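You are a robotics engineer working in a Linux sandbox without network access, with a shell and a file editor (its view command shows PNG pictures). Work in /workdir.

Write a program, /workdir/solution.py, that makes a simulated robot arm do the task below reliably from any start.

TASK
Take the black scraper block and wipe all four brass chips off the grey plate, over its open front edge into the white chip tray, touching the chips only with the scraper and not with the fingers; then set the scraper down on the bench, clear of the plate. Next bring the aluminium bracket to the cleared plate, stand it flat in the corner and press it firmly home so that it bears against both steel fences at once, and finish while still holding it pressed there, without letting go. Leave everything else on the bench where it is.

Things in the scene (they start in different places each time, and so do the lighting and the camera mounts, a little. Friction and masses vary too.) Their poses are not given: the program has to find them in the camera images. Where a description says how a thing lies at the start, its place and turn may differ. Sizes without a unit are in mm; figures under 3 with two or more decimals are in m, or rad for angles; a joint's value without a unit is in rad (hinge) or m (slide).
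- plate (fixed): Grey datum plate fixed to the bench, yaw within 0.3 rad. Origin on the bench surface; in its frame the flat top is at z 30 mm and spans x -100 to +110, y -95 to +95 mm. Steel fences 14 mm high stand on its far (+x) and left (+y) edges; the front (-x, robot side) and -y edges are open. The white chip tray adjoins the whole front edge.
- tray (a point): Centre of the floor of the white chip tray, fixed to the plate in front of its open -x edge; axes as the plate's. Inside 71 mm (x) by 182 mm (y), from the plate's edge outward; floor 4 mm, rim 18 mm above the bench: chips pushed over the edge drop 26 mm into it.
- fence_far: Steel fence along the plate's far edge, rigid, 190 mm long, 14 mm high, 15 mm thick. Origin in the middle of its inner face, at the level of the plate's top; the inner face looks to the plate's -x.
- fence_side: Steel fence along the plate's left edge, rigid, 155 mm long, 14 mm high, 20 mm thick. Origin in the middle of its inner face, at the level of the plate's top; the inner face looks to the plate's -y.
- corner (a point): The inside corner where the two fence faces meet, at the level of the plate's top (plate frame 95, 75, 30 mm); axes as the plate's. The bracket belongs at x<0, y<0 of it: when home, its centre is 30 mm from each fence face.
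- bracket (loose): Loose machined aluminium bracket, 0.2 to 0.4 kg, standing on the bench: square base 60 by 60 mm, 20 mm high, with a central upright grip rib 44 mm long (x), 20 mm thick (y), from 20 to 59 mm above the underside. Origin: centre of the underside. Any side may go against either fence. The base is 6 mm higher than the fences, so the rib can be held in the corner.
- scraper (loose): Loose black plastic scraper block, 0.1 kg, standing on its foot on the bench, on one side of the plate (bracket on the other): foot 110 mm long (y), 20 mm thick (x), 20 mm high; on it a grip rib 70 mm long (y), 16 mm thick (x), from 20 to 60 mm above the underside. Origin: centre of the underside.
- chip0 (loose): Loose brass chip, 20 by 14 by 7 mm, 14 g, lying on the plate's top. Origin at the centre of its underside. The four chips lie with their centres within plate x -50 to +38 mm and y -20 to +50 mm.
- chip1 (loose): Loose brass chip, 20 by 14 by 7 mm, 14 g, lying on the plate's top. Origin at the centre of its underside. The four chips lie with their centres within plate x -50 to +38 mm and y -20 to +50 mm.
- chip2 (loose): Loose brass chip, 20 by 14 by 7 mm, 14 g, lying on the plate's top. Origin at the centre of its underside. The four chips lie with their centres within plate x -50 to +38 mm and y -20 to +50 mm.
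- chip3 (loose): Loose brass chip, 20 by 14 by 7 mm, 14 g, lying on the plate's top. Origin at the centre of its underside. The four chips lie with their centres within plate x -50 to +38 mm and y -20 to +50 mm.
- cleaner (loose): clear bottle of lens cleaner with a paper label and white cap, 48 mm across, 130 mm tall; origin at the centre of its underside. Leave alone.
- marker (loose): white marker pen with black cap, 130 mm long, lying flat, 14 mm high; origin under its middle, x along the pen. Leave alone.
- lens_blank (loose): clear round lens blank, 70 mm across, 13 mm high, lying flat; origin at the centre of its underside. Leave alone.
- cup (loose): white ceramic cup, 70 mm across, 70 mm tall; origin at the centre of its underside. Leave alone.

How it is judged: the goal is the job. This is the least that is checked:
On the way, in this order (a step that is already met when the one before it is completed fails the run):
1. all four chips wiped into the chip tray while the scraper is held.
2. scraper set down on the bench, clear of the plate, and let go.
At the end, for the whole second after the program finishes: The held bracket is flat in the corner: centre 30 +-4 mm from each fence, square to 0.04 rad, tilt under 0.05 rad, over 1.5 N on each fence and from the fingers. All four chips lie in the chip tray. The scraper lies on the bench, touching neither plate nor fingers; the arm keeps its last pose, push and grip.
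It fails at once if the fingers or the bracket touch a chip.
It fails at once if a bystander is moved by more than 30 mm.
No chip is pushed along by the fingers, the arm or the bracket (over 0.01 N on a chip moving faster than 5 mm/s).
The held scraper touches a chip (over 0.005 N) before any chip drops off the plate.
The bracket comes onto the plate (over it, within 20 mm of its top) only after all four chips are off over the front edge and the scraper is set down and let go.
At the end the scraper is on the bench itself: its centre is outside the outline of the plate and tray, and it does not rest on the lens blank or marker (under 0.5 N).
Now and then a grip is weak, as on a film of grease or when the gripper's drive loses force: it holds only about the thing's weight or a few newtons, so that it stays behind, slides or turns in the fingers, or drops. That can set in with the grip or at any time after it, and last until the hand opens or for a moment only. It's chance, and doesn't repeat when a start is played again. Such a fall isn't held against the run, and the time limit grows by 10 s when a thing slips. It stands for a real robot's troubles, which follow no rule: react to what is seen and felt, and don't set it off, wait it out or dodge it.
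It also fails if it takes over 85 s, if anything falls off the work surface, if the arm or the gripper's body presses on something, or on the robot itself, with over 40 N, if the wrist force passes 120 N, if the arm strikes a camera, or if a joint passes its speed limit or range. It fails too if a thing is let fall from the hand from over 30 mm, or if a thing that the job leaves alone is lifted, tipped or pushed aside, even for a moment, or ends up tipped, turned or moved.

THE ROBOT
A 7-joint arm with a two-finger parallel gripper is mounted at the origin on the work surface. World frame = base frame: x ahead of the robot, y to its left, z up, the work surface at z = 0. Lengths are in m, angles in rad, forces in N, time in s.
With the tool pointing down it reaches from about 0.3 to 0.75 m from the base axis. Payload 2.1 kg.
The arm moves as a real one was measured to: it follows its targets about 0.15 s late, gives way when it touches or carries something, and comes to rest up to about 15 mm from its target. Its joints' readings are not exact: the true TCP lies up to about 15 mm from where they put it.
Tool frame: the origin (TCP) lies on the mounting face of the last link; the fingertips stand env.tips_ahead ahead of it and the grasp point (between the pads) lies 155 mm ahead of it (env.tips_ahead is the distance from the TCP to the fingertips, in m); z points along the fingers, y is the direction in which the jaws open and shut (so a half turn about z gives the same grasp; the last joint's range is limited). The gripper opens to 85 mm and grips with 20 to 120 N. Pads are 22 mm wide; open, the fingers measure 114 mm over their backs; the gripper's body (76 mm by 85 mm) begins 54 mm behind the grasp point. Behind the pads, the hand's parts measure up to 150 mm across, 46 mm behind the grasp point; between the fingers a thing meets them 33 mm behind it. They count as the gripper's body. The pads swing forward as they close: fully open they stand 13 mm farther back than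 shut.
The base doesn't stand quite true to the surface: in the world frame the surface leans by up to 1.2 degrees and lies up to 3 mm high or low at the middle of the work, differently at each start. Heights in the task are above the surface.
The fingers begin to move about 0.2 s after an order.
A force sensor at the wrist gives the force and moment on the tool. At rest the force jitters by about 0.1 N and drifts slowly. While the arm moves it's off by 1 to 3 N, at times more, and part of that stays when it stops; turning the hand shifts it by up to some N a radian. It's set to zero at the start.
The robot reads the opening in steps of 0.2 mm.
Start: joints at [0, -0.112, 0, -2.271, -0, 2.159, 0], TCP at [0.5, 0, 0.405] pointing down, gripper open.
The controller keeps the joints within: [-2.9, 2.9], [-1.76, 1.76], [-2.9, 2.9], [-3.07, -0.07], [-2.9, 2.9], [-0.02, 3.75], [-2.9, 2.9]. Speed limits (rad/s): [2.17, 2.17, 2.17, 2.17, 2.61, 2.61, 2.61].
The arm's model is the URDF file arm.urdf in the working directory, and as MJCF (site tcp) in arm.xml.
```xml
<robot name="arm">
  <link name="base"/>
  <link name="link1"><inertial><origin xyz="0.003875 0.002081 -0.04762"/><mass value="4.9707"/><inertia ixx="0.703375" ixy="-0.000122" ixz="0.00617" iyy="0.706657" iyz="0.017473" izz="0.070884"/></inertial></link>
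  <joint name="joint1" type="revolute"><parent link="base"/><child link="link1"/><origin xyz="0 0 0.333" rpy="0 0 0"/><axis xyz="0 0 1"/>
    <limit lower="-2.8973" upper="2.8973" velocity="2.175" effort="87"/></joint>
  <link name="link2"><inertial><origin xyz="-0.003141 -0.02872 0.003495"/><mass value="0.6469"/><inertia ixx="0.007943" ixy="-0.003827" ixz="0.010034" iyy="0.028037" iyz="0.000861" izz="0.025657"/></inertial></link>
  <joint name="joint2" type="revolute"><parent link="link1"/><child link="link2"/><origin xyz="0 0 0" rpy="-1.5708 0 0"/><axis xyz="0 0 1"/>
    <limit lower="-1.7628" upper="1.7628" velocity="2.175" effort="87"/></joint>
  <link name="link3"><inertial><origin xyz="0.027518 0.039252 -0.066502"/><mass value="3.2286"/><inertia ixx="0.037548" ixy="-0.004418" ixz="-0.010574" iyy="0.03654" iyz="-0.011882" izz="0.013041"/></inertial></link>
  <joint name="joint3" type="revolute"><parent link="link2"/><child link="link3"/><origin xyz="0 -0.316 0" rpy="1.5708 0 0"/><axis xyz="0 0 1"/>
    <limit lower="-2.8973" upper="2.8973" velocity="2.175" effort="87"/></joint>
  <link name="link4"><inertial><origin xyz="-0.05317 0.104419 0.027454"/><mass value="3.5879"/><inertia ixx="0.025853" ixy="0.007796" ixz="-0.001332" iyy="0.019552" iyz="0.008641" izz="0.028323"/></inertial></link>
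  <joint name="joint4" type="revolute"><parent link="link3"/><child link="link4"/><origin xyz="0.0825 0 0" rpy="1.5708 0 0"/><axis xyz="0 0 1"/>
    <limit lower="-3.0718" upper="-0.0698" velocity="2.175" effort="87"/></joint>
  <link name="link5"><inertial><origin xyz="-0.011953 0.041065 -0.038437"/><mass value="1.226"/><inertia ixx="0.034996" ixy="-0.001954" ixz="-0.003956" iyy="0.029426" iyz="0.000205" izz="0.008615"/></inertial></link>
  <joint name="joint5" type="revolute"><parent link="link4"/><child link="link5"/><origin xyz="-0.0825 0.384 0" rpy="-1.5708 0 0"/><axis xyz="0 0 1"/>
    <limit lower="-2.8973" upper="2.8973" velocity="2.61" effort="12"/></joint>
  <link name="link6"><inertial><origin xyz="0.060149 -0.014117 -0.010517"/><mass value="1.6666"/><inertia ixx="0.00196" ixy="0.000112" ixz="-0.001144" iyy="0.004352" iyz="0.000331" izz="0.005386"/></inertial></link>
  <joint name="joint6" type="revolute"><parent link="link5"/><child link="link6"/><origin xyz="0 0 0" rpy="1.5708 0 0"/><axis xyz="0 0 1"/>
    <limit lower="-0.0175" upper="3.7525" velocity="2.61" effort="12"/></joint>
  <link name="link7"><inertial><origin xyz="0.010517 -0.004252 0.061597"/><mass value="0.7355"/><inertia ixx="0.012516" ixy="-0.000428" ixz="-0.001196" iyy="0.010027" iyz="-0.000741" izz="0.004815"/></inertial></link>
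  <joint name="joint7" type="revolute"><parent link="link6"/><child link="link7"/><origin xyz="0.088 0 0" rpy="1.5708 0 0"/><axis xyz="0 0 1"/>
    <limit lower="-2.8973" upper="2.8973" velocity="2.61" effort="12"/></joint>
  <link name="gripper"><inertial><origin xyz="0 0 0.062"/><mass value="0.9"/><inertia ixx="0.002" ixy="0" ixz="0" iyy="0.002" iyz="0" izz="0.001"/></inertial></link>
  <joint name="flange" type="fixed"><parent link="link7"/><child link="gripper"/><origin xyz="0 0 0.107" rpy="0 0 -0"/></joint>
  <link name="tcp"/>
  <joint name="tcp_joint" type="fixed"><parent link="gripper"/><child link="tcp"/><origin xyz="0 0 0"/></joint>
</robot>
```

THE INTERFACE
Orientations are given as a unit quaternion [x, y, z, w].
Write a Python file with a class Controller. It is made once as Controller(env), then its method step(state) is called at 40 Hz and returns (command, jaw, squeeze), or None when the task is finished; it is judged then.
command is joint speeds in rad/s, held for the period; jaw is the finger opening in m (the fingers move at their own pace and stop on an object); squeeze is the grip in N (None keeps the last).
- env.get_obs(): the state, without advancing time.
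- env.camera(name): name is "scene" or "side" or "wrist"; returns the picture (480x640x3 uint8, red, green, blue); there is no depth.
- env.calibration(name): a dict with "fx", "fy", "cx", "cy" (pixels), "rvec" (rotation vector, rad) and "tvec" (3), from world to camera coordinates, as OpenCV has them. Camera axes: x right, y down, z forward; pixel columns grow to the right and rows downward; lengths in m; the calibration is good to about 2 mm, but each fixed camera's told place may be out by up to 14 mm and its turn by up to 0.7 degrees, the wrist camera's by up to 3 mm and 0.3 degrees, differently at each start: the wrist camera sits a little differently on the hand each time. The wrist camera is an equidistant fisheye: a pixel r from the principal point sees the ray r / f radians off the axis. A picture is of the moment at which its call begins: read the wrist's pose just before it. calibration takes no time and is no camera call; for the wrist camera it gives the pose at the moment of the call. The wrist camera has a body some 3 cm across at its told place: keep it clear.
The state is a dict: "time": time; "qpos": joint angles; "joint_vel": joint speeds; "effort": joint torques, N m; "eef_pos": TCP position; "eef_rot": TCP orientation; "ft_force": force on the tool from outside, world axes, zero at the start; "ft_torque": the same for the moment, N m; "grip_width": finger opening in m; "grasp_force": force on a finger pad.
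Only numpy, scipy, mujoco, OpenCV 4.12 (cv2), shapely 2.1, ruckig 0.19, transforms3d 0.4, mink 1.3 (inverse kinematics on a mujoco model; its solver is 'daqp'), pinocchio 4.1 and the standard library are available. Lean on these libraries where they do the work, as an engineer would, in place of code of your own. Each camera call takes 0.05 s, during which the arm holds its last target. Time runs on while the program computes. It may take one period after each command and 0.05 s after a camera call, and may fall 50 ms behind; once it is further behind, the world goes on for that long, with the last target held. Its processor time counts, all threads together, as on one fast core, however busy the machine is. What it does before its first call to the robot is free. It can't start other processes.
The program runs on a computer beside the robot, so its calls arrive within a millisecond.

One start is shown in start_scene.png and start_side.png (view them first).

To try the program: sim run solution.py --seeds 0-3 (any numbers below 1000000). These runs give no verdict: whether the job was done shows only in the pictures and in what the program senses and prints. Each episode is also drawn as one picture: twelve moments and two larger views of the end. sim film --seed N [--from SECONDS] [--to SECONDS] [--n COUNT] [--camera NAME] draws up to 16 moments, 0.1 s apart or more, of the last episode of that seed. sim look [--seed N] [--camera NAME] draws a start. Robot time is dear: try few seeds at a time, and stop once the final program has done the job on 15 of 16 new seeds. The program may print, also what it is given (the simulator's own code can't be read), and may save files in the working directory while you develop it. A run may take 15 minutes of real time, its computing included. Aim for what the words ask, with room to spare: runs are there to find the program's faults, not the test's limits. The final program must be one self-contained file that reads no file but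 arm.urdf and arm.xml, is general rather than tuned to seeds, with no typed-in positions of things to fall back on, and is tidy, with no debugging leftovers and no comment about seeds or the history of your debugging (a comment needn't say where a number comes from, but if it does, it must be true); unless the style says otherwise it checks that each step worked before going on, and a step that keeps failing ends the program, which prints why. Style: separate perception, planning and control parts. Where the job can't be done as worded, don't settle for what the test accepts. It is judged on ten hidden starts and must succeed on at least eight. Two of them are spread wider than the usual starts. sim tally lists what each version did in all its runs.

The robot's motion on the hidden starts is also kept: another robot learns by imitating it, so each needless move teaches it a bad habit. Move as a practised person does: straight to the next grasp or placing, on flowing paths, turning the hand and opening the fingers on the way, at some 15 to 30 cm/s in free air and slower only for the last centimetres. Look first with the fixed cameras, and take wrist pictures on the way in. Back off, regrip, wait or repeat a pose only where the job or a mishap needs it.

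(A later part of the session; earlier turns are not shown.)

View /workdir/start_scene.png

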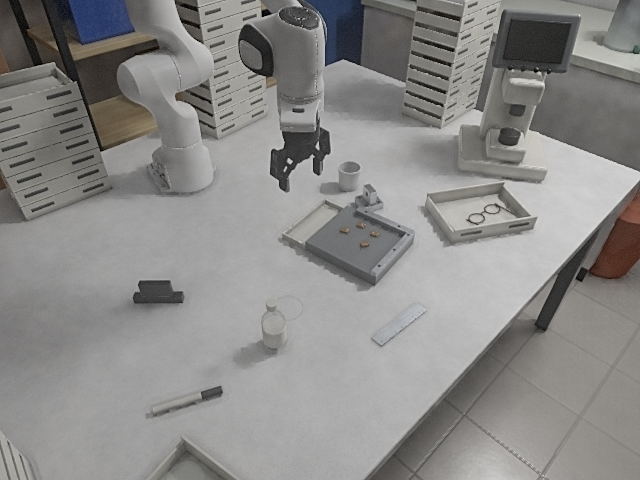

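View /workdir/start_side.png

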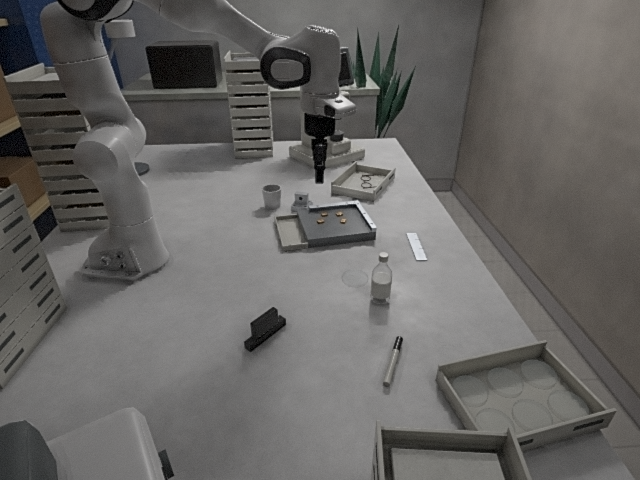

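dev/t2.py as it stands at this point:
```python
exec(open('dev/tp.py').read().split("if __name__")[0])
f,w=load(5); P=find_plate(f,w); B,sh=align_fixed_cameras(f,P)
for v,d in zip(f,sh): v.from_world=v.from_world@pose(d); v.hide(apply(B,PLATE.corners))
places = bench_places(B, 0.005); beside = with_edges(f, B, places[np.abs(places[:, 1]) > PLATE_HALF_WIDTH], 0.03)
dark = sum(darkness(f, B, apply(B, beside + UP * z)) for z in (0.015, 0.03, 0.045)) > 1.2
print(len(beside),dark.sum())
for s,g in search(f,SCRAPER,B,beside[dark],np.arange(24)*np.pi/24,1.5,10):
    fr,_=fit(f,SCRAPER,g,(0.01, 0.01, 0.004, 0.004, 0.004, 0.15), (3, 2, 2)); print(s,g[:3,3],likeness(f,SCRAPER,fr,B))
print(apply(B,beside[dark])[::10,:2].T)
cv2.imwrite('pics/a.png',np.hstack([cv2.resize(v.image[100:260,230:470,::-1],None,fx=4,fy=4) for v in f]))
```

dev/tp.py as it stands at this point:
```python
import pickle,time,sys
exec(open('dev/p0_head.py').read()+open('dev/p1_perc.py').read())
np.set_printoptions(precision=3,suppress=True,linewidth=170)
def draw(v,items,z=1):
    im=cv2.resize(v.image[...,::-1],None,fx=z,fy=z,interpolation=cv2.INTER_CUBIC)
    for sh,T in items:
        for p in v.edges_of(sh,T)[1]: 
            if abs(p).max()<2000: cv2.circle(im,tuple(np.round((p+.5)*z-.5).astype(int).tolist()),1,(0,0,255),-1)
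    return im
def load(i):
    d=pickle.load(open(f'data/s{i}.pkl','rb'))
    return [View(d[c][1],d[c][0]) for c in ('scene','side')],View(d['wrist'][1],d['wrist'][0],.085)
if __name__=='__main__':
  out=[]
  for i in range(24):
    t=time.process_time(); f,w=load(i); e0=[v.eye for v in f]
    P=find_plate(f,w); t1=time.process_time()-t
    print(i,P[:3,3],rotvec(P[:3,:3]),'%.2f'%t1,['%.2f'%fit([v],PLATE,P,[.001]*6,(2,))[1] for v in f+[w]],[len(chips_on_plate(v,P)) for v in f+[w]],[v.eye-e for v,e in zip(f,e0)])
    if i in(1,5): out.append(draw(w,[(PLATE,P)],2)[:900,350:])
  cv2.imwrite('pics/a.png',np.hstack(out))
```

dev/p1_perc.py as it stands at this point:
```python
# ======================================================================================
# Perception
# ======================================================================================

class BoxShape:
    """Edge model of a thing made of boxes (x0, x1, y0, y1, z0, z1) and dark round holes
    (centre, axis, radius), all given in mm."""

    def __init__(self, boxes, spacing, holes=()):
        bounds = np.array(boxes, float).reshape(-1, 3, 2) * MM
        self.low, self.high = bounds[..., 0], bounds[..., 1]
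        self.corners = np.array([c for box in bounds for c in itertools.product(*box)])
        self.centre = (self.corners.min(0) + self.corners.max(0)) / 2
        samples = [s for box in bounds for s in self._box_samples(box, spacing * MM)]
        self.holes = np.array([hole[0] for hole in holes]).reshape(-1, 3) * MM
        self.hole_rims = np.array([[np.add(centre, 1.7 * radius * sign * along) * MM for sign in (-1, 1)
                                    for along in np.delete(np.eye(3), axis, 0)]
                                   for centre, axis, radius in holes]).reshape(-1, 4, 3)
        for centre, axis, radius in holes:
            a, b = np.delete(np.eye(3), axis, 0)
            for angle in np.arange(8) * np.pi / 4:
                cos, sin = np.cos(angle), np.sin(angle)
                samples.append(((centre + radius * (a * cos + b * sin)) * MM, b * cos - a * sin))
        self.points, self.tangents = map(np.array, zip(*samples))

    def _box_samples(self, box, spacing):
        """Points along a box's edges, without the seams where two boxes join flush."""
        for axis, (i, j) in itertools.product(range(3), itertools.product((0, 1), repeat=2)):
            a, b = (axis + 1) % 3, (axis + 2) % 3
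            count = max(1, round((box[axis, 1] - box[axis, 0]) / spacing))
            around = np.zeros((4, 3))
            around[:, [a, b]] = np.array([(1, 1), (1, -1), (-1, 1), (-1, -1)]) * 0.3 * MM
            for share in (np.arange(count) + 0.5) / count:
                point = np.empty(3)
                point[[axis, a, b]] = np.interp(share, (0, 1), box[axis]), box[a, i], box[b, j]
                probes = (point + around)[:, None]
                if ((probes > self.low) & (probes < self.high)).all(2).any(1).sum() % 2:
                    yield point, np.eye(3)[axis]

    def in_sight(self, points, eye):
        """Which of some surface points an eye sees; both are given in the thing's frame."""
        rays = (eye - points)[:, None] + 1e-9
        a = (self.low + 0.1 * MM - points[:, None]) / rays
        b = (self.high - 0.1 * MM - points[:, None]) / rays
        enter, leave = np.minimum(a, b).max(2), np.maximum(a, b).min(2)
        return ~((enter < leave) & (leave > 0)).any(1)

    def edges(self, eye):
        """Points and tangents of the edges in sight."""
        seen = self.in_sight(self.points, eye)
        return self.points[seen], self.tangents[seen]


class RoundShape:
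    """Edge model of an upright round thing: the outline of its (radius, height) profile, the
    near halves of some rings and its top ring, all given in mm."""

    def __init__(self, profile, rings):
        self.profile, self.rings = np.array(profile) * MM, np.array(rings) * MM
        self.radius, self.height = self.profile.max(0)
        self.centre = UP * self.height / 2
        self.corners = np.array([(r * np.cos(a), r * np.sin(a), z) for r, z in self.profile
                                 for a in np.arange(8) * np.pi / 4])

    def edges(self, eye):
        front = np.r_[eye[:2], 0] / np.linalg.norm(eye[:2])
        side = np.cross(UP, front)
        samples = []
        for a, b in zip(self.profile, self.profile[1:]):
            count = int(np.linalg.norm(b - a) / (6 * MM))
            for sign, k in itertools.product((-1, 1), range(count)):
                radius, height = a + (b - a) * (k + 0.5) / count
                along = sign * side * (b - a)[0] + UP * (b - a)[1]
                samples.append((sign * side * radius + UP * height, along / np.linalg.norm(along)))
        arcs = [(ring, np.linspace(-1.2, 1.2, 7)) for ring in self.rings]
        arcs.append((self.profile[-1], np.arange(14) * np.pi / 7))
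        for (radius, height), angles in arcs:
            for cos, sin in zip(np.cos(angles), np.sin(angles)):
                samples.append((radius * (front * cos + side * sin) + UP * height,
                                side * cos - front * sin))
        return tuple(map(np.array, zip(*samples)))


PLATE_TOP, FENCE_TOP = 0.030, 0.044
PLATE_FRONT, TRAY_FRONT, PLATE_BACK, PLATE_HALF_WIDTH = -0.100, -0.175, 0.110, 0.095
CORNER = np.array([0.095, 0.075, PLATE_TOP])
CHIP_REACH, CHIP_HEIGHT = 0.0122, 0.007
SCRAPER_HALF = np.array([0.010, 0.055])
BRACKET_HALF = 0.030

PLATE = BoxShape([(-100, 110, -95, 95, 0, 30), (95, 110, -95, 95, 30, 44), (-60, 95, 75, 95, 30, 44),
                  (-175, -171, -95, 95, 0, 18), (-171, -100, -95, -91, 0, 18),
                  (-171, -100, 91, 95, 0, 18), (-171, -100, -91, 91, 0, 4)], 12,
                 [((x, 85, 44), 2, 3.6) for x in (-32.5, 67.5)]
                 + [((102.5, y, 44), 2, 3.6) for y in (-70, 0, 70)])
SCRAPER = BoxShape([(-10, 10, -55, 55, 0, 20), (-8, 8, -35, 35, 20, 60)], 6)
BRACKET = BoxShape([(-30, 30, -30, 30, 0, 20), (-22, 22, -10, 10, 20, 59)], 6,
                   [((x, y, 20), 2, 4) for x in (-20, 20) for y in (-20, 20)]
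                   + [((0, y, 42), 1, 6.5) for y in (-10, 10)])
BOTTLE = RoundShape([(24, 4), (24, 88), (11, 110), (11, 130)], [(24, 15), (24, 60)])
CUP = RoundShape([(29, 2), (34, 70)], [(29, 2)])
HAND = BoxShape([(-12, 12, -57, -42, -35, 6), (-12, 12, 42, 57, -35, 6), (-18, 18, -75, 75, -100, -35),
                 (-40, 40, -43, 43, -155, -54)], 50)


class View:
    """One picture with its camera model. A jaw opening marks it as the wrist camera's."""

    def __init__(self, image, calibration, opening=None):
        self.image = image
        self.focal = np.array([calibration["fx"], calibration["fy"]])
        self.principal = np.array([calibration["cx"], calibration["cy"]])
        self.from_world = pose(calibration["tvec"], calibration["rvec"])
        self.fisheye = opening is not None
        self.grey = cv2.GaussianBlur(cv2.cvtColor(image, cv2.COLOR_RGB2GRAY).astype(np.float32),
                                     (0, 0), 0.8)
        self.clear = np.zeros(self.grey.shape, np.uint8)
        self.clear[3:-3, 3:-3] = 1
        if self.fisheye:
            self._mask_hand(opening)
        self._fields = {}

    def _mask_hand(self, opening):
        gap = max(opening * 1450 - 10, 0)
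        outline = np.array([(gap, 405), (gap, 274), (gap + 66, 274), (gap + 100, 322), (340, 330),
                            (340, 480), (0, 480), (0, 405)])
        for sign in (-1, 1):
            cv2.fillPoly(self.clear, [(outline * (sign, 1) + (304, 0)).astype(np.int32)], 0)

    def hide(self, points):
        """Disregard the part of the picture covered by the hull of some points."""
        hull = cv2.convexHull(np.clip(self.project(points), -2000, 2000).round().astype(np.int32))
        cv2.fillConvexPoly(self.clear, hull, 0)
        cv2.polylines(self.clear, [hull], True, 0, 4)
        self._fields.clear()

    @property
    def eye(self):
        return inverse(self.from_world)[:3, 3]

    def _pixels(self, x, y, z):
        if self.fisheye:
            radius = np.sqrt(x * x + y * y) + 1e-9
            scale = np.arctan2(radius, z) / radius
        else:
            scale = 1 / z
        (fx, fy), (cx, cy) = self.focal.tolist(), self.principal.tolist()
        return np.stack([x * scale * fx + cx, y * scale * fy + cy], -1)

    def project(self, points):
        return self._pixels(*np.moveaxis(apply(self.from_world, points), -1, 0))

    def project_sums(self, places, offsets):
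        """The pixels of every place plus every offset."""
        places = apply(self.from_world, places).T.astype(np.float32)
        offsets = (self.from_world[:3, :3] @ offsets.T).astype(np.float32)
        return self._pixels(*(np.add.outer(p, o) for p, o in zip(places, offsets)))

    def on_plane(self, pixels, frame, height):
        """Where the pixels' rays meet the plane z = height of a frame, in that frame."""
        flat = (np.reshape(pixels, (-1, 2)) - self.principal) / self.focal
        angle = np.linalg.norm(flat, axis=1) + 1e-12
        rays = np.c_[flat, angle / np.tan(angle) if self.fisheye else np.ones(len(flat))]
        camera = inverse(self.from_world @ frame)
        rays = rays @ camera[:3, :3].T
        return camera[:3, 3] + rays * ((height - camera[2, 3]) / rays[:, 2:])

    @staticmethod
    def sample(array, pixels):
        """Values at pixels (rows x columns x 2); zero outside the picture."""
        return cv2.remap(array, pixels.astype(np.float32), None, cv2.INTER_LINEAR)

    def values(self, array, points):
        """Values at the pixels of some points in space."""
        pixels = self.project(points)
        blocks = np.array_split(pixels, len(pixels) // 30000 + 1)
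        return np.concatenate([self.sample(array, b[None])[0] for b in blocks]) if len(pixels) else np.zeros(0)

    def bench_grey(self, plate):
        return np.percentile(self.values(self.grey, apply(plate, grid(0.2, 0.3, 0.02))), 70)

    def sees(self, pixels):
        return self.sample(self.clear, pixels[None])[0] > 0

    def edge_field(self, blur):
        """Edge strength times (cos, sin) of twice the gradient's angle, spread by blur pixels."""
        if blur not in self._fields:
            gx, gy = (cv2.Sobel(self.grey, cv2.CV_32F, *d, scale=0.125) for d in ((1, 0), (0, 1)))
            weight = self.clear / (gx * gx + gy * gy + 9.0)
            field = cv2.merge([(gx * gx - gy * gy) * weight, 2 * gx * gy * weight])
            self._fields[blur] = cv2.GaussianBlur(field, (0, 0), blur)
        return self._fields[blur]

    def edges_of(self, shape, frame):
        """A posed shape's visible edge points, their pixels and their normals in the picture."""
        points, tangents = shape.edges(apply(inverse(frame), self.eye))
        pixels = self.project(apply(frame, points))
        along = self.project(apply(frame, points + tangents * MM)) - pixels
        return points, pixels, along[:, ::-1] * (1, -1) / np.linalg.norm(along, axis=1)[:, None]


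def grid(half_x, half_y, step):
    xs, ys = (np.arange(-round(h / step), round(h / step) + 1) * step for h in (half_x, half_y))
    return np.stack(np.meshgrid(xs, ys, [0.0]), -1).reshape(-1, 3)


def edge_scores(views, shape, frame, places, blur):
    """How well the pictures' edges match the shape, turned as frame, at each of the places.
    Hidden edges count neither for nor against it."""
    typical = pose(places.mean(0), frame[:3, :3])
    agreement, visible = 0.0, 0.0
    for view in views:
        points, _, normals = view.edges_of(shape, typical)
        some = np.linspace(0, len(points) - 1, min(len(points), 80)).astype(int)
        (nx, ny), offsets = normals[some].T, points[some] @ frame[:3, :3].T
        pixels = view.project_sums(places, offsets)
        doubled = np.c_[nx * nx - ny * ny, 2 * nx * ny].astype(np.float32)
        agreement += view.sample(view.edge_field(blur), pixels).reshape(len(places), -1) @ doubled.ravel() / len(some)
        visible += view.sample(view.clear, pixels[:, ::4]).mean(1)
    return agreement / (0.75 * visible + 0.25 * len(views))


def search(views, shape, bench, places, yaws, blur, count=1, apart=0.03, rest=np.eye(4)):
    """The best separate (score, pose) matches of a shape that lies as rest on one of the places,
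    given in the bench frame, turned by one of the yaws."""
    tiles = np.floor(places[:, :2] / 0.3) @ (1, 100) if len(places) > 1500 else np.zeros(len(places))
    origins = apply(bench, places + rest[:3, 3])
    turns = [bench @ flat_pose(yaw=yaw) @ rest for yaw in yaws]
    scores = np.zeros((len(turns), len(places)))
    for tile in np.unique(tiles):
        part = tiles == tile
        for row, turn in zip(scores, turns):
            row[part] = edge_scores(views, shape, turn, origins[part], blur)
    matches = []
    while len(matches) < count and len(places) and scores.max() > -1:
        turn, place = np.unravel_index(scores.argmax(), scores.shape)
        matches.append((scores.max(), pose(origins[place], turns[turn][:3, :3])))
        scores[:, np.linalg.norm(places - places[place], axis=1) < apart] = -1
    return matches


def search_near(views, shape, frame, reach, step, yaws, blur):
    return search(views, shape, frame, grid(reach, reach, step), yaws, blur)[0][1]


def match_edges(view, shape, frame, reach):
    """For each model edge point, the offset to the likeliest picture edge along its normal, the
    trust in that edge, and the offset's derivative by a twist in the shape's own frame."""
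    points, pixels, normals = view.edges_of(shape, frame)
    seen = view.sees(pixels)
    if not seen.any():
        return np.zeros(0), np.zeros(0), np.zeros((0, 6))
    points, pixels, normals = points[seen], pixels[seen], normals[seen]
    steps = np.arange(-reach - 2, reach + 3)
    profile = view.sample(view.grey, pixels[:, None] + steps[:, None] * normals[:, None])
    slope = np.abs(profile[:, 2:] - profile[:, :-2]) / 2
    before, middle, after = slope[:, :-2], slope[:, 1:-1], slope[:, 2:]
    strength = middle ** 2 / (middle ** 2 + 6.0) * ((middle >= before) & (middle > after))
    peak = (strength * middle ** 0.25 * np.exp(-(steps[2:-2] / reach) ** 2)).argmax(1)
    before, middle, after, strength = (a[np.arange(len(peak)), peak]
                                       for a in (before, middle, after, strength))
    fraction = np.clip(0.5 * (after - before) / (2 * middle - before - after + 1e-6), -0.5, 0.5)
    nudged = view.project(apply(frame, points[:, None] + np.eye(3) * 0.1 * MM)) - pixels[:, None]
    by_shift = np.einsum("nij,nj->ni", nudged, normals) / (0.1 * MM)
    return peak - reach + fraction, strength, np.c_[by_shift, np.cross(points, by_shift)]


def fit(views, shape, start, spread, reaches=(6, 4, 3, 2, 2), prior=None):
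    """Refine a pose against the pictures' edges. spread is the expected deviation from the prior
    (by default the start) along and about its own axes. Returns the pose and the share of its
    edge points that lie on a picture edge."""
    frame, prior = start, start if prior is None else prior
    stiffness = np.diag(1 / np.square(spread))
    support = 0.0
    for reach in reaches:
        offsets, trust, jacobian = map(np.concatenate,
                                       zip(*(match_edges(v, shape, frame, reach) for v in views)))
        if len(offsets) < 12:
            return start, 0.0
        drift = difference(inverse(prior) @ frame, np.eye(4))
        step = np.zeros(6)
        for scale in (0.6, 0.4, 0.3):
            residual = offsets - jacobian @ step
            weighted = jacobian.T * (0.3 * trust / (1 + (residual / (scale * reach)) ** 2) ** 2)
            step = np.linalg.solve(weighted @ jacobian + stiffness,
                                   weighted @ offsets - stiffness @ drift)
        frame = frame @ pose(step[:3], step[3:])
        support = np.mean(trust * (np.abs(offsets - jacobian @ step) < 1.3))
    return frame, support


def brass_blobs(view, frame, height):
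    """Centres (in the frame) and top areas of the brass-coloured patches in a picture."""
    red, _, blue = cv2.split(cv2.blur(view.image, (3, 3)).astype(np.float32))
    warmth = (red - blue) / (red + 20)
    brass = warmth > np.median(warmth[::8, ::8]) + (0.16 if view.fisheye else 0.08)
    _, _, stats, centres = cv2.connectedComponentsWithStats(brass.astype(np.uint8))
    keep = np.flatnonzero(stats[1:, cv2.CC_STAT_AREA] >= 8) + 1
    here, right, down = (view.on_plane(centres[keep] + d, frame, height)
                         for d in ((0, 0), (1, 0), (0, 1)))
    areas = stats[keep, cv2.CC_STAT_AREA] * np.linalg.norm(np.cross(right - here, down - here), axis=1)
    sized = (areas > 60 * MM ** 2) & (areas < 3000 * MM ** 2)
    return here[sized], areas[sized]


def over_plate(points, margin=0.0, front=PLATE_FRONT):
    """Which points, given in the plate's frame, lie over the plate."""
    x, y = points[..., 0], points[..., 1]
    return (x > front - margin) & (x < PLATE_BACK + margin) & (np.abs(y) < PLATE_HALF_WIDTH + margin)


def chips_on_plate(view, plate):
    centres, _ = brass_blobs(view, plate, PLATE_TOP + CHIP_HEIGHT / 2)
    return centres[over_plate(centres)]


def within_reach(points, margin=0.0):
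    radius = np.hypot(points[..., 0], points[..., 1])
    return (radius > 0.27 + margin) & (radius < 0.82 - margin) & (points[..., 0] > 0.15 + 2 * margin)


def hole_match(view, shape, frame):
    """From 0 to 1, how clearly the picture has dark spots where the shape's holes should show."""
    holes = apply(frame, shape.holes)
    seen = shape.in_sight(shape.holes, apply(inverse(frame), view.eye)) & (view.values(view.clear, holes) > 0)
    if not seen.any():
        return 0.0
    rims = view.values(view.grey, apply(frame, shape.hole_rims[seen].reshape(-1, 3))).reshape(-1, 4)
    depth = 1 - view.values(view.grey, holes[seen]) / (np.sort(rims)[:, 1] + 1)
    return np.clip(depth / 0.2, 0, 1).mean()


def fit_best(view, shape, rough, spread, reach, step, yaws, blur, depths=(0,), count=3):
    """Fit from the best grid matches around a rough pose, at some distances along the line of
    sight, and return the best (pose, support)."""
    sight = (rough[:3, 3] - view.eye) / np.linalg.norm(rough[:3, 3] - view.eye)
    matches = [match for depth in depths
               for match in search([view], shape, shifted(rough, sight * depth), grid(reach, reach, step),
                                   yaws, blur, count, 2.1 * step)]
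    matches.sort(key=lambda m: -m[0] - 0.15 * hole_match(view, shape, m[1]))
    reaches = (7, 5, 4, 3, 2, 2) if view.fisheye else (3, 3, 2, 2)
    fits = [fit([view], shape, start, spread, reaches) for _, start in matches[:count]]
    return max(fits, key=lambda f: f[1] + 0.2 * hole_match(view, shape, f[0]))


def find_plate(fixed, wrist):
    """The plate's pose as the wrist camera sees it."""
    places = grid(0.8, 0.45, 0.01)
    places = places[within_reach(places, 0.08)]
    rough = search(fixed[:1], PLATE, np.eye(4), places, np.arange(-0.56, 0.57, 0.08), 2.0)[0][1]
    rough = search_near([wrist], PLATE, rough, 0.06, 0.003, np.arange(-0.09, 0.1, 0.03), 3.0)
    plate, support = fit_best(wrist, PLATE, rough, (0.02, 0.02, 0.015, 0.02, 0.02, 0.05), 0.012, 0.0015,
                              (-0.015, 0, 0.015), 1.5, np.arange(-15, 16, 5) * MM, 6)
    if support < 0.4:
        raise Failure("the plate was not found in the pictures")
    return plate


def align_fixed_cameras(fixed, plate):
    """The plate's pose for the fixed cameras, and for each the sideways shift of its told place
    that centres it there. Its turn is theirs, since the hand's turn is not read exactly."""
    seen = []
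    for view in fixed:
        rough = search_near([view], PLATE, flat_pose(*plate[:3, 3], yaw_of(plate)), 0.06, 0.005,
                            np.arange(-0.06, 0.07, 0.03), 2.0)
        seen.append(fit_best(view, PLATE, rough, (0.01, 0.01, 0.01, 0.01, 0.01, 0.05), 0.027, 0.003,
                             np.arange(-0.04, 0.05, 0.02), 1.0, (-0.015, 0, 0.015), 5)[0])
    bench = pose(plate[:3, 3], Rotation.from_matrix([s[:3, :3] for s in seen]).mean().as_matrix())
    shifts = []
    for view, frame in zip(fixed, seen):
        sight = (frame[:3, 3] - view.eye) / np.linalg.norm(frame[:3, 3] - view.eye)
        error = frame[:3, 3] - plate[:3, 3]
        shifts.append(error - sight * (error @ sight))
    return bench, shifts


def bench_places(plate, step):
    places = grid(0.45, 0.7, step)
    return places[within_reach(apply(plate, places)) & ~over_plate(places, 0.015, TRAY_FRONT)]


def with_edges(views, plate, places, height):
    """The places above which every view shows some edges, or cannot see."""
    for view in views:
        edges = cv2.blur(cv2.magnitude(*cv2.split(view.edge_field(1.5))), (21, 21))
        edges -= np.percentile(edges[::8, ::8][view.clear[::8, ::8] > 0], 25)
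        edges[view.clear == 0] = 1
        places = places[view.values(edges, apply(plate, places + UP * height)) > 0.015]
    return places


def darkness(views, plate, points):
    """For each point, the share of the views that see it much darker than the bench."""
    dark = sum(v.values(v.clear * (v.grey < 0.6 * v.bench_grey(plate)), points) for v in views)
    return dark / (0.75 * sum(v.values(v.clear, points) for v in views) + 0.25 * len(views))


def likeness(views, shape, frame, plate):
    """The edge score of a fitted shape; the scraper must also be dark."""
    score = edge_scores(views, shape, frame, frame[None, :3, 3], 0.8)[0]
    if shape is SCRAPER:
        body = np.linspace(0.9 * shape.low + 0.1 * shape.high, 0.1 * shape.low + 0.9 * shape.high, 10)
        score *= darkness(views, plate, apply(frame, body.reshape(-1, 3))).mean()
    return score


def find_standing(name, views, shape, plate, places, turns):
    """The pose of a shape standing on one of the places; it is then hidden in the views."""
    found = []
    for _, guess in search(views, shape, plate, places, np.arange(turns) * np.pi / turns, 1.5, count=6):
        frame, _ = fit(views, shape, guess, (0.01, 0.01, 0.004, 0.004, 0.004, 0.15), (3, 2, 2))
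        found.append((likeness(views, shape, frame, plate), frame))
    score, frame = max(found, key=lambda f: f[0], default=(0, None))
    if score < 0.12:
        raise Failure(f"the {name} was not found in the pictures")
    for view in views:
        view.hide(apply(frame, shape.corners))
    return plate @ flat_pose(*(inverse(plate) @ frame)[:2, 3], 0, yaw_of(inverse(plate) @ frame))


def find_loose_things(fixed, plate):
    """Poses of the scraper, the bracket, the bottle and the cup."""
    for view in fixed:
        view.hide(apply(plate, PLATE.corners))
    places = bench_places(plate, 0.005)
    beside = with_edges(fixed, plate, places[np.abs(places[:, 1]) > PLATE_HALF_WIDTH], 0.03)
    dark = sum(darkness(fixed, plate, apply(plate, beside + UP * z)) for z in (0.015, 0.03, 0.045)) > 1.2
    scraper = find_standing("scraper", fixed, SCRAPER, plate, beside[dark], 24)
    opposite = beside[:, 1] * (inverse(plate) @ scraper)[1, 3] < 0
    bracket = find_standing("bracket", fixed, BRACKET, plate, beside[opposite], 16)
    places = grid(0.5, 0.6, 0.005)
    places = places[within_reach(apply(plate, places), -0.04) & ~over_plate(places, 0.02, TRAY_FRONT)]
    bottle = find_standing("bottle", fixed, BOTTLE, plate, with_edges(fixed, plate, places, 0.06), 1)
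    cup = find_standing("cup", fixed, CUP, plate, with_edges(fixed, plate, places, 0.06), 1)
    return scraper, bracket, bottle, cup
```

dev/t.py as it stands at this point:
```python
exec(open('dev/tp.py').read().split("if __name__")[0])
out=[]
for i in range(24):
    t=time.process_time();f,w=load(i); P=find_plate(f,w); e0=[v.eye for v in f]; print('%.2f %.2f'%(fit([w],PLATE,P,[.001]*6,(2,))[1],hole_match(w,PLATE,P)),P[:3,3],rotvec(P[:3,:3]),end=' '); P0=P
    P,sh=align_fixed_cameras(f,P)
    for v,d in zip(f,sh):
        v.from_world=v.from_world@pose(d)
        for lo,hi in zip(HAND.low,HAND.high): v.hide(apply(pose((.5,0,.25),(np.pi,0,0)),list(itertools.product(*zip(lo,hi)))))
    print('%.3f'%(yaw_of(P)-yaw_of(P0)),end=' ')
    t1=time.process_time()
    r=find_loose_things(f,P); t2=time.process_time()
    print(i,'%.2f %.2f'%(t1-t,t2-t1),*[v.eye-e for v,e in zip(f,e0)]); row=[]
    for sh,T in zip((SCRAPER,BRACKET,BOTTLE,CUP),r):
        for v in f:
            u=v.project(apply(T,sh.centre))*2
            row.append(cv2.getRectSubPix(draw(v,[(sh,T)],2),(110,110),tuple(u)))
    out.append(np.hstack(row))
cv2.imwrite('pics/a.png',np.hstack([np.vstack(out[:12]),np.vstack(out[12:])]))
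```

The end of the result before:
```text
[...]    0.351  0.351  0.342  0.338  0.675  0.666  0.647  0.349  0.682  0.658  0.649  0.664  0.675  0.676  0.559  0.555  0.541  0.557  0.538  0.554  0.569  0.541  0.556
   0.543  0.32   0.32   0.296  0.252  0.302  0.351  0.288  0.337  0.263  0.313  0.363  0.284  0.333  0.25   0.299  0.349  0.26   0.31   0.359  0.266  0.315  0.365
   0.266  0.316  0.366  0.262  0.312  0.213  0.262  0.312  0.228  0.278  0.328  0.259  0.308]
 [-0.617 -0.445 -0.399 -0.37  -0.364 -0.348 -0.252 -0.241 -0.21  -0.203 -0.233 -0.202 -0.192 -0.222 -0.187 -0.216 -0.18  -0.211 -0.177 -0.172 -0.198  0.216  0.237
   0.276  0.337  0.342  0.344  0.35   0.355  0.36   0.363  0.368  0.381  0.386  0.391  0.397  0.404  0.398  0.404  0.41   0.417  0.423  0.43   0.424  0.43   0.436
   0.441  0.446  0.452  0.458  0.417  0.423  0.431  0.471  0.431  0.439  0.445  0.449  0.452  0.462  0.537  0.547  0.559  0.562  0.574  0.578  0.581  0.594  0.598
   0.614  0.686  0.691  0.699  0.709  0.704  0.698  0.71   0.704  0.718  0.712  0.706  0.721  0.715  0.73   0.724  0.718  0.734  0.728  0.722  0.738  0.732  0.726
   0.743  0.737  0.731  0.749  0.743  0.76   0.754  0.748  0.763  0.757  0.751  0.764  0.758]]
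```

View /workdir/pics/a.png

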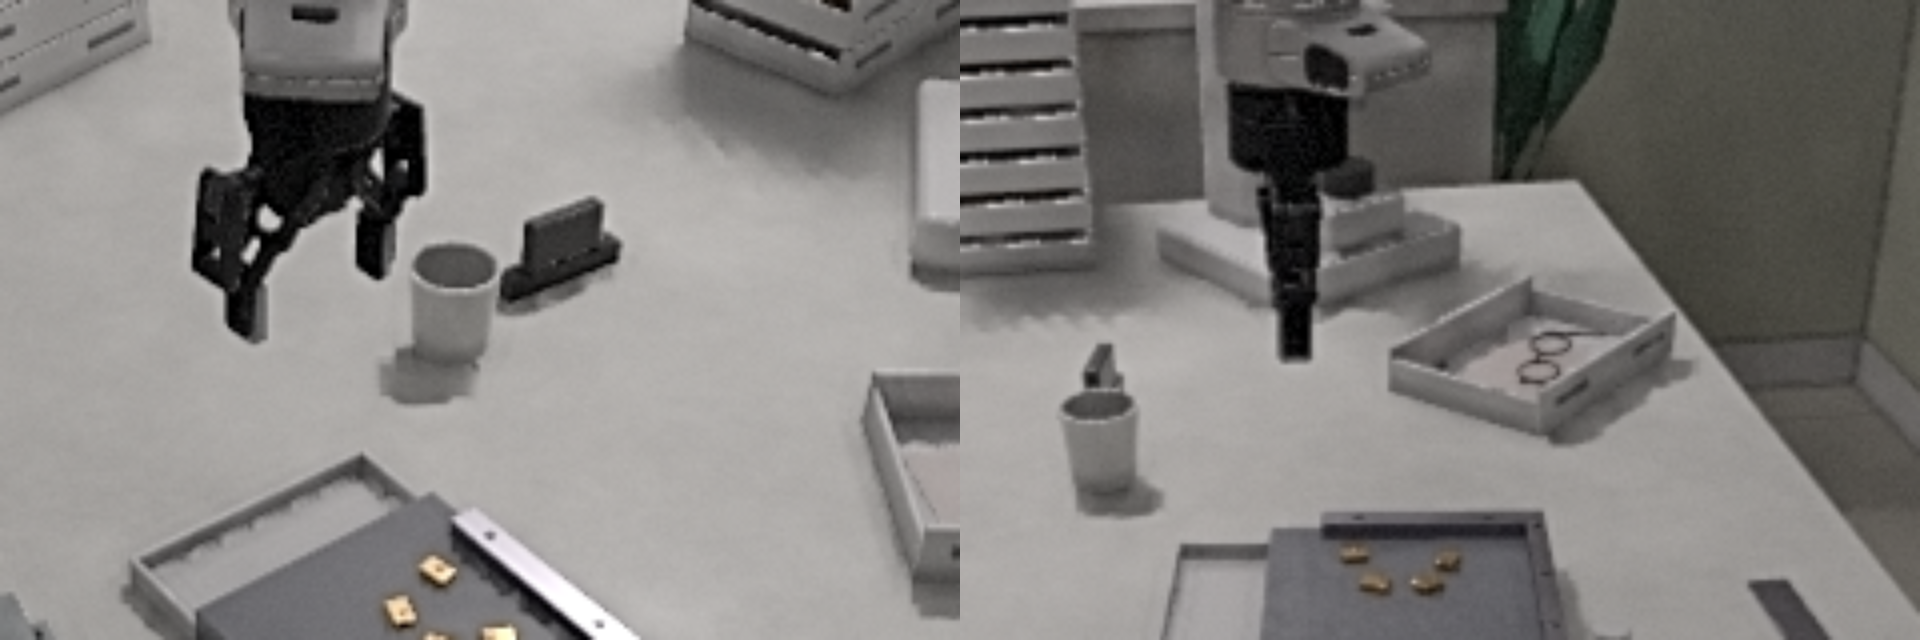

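```bash
cd /workdir; cat > dev/t2.py <<'E'
exec(open('dev/tp.py').read().split("if __name__")[0])
f,w=load(12); P=find_plate(f,w); v=f[0]
rough = search_near([v], PLATE, flat_pose(*P[:3, 3], yaw_of(P)), 0.06, 0.005,np.arange(-0.06, 0.07, 0.03), 2.0); print(difference(rough,P))
o=[]
for s,g in search([v],PLATE,rough,grid(.04,.04,.003),np.arange(-.04,.05,.02),1.0,6,.0063):
    fr,su=fit([v],PLATE,g,(0.01, 0.01, 0.01, 0.01, 0.01, 0.05),(3,3,2,2)); print(s,difference(g,P),hole_match(v,PLATE,g),su,difference(fr,P),hole_match(v,PLATE,fr))
    o.append(cv2.getRectSubPix(draw(v,[(PLATE,fr)],4),(600,450),tuple(v.project(P[:3,3])*4)))
cv2.imwrite('pics/a.png',np.vstack([np.hstack(o[:3]),np.hstack(o[3:])]))
E
python dev/t2.py
```

View /workdir/pics/a.png

```text
[ 0.018 -0.013  0.     0.001  0.017 -0.06 ]
0.47329217195510864 [ 0.022 -0.011  0.     0.001  0.017 -0.04 ] 0.0050139427 0.66608614 [ 0.022 -0.012  0.001  0.002  0.015 -0.028] 0.030066252
0.4435577392578125 [ 0.015 -0.012  0.     0.001  0.017 -0.04 ] 0.08612567 0.66389424 [ 0.021 -0.013  0.001  0.003  0.014 -0.027] 0.060587227
0.42462483048439026 [ 0.02  -0.02   0.     0.001  0.017 -0.08 ] 0.014106214 0.570108 [ 0.019 -0.019 -0.001  0.001  0.016 -0.071] 0.0037668347
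0.41486653685569763 [ 0.01  -0.008  0.     0.001  0.017 -0.04 ] 0.45673975 0.6619697 [ 0.008 -0.003 -0.004 -0.004  0.014 -0.035] 0.81387013
0.40930938720703125 [ 0.027 -0.015  0.     0.001  0.017 -0.04 ] 0.07928604 0.6440059 [ 0.025 -0.017  0.005  0.002  0.014 -0.029] 0.011287987
0.3926224708557129 [ 0.02  -0.004  0.     0.     0.017 -0.02 ] 0.00024980307 0.6732768 [ 0.018 -0.005 -0.004 -0.001  0.017 -0.033] 0.019031227
```

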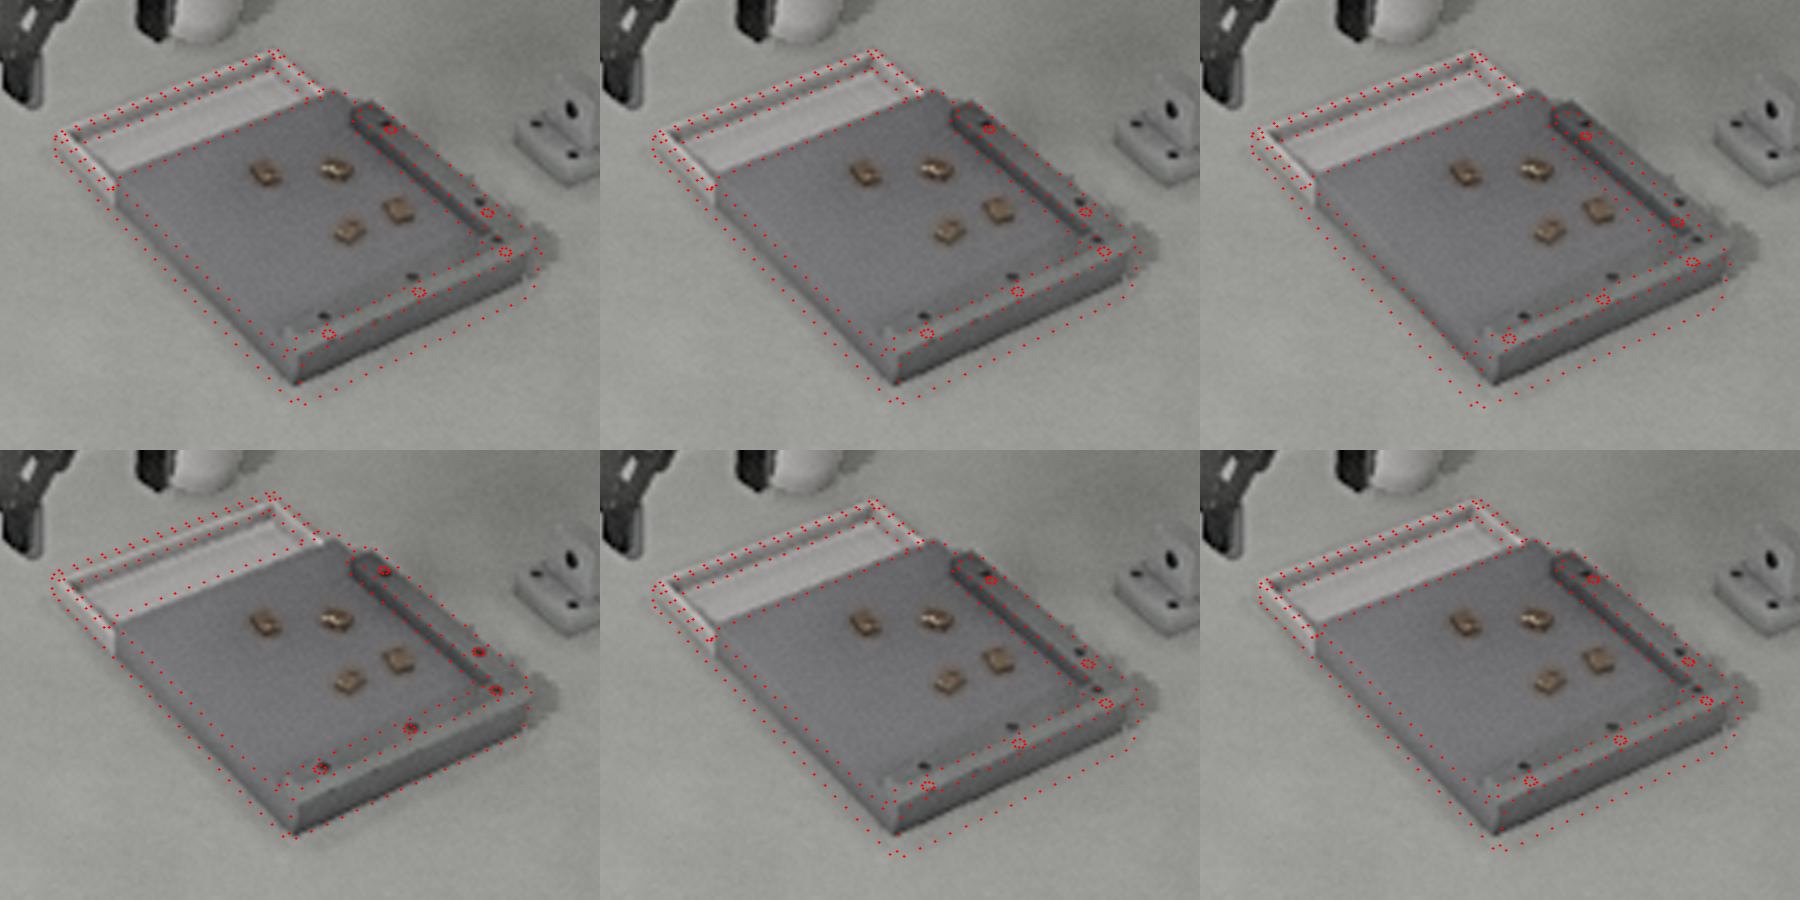

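```bash
cd /workdir; python - <<'E'
s=open('dev/p1_perc.py').read()
s=s.replace('''        rough = search_near([view], PLATE, flat_pose(*plate[:3, 3], yaw_of(plate)), 0.06, 0.005,
                            np.arange(-0.06, 0.07, 0.03), 2.0)''','''        rough = search_near([view], PLATE, plate, 0.06, 0.005, np.arange(-0.06, 0.07, 0.03), 2.0)''')
s=s.replace("(-0.015, 0, 0.015), 5)[0])","(-0.02, 0, 0.02), 6)[0])").replace("else (3, 3, 2, 2)\n","else (4, 3, 3, 2, 2)\n")
a=s.index('def darkness('); b=s.index('def find_loose')
s=s[:a]+'''def darkness(view, plate, points):
    """For each point, whether the view sees it much darker than the bench."""
    return view.values(view.grey, points) < 0.6 * view.bench_grey(plate) * view.values(view.clear, points)


def likeness(view, shape, frame, plate):
    """The edge score of a fitted shape; the scraper must also be dark, the bracket show holes."""
    score = edge_scores([view], shape, frame, frame[None, :3, 3], 0.8)[0]
    if shape is SCRAPER:
        body = np.linspace(0.9 * shape.low + 0.1 * shape.high, 0.1 * shape.low + 0.9 * shape.high, 10)
        return score * darkness(view, plate, apply(frame, body.reshape(-1, 3))).mean()
    if shape is BRACKET:
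        return score + 0.15 * hole_match(view, shape, frame)
    return score


def find_standing(name, views, shape, plate, places, turns):
    """The pose of a shape standing on one of the places; it is then hidden in the views."""
    yaws = np.arange(turns) * np.pi / turns
    guesses = search(views, shape, plate, places, yaws, 1.5, 4)
    if turns > 1:
        guesses += search(views[:1], shape, plate, places, yaws, 1.5, 4)
    found = []
    for _, guess in guesses:
        starts = [search_near([v], shape, guess, 0.012, 0.003, (0,), 1.5) for v in views]
        frames = [fit([v], shape, start, (0.01, 0.01, 0.003, 0.004, 0.004, 0.15), (3, 2))[0]
                  for v, start in zip(views, starts)]
        found.append(([likeness(v, shape, f, plate) for v, f in zip(views, frames)], frames))
    scores, frames = max(found, key=lambda f: sum(f[0]) + max(f[0]), default=([0], None))
    if max(scores) < 0.15:
        raise Failure(f"the {name} was not found in the pictures")
    for view, frame in zip(views, frames):
        view.hide(apply(frame, shape.corners))
    local = [inverse(plate) @ frame for frame in frames]
    x, y = np.average([f[:2, 3] for f in local], 0, np.maximum(scores, 0) ** 2)
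    return plate @ flat_pose(x, y, 0, yaw_of(local[np.argmax(scores)]))


'''+s[b:]
s=s.replace("dark = sum(darkness(fixed, plate, apply(plate, beside + UP * z)) for z in (0.015, 0.03, 0.045)) > 1.2","dark = sum(darkness(v, plate, apply(plate, beside + UP * z)) for v in fixed for z in (0.01, 0.03, 0.045)) > 1")
s=s.replace("places = grid(0.5, 0.6, 0.005)","places = grid(0.45, 0.55, 0.006)").replace("< 0.82 - margin","< 0.80 - margin")
open('dev/p1_perc.py','w').write(s)
s=open('dev/t.py').read()
s=s.replace("print(i,'%.2f %.2f'%(t1-t,t2-t1)","print(i,'%.2f %.2f'%(t1-t,t2-t1),*[a[:2,3] for a in r]").replace(",P[:3,3],rotvec(P[:3,:3])","").replace(",*[v.eye-e for v,e in zip(f,e0)]","")
open('dev/t.py','w').write(s)
E
python dev/t.py
```

View /workdir/pics/a.png

```text
0.75 1.00 -0.040 0 0.41 0.58 [ 0.509 -0.175] [0.427 0.455] [ 0.731 -0.255] [0.323 0.337]
0.83 1.00 -0.039 1 0.30 0.61 [ 0.594 -0.28 ] [0.514 0.473] [ 0.72  -0.247] [0.352 0.316]
0.79 1.00 -0.024 2 0.28 0.57 [ 0.497 -0.232] [0.611 0.32 ] [ 0.685 -0.286] [0.304 0.269]
0.87 1.00 -0.024 3 0.28 1.72 [ 0.618 -0.37 ] [0.478 0.487] [ 0.664 -0.243] [0.364 0.249]
0.77 1.00 -0.032 4 0.27 0.55 [ 0.472 -0.377] [0.468 0.469] [ 0.701 -0.273] [0.326 0.283]
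0.81 1.00 -0.021 5 0.31 0.56 [0.351 0.419] [ 0.421 -0.166] [ 0.669 -0.204] [0.358 0.292]
0.84 1.00 -0.029 6 0.29 0.55 [0.541 0.469] [ 0.635 -0.205] [ 0.739 -0.179] [0.37  0.319]
0.75 1.00 -0.039 7 0.30 0.51 [ 0.452 -0.176] [0.567 0.407] [ 0.705 -0.252] [0.292 0.274]
0.76 1.00 -0.027 8 0.29 0.45 [0.485 0.318] [ 0.483 -0.237] [ 0.729 -0.212] [0.331 0.32 ]
0.81 0.00 -0.031 9 0.29 0.51 [0.404 0.305] [ 0.506 -0.39 ] [ 0.679 -0.242] [0.302 0.33 ]
0.77 1.00 -0.035 10 0.29 0.59 [ 0.42  -0.281] [0.485 0.406] [ 0.722 -0.292] [0.33  0.255]
0.79 1.00 -0.020 11 0.31 0.54 [0.489 0.308] [ 0.614 -0.171] [ 0.685 -0.254] [0.323 0.29 ]
0.72 1.00 -0.022 12 0.31 0.57 [ 0.437 -0.264] [0.568 0.405] [ 0.654 -0.253] [0.272 0.329]
0.83 1.00 -0.035 13 0.32 0.62 [ 0.489 -0.193] [0.373 0.471] [ 0.693 -0.249] [0.296 0.309]
0.74 1.00 -0.004 14 0.30 0.48 [0.596 0.296] [ 0.428 -0.195] [ 0.703 -0.217] [0.303 0.233]
0.75 1.00 -0.035 15 0.33 0.48 [0.444 0.313] [ 0.445 -0.205] [ 0.709 -0.23 ] [0.366 0.295]
0.75 1.00 -0.025 16 0.30 0.69 [ 0.358 -0.336] [0.465 0.398] [ 0.667 -0.223] [0.369 0.281]
0.79 1.00 -0.022 17 0.29 0.71 [0.442 0.398] [ 0.458 -0.387] [ 0.699 -0.243] [0.355 0.29 ]
0.76 0.00 -0.025 18 0.30 0.56 [0.565 0.377] [ 0.505 -0.245] [ 0.713 -0.225] [0.293 0.283]
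0.77 1.00 -0.022 19 0.30 0.44 [0.515 0.477] [ 0.477 -0.199] [ 0.722 -0.249] [0.364 0.242]
0.83 1.00 -0.031 20 0.30 0.48 [0.556 0.301] [ 0.453 -0.281] [ 0.707 -0.231] [0.332 0.268]
0.71 1.00 -0.039 21 0.29 0.55 [0.471 0.424] [ 0.558 -0.316] [ 0.716 -0.235] [0.317 0.278]
0.86 1.00 -0.042 22 0.29 0.54 [0.604 0.353] [ 0.455 -0.278] [ 0.728 -0.245] [0.308 0.287]
0.83 1.00 -0.034 23 0.29 0.44 [ 0.586 -0.324] [0.454 0.378] [ 0.707 -0.2  ] [0.271 0.245]
```

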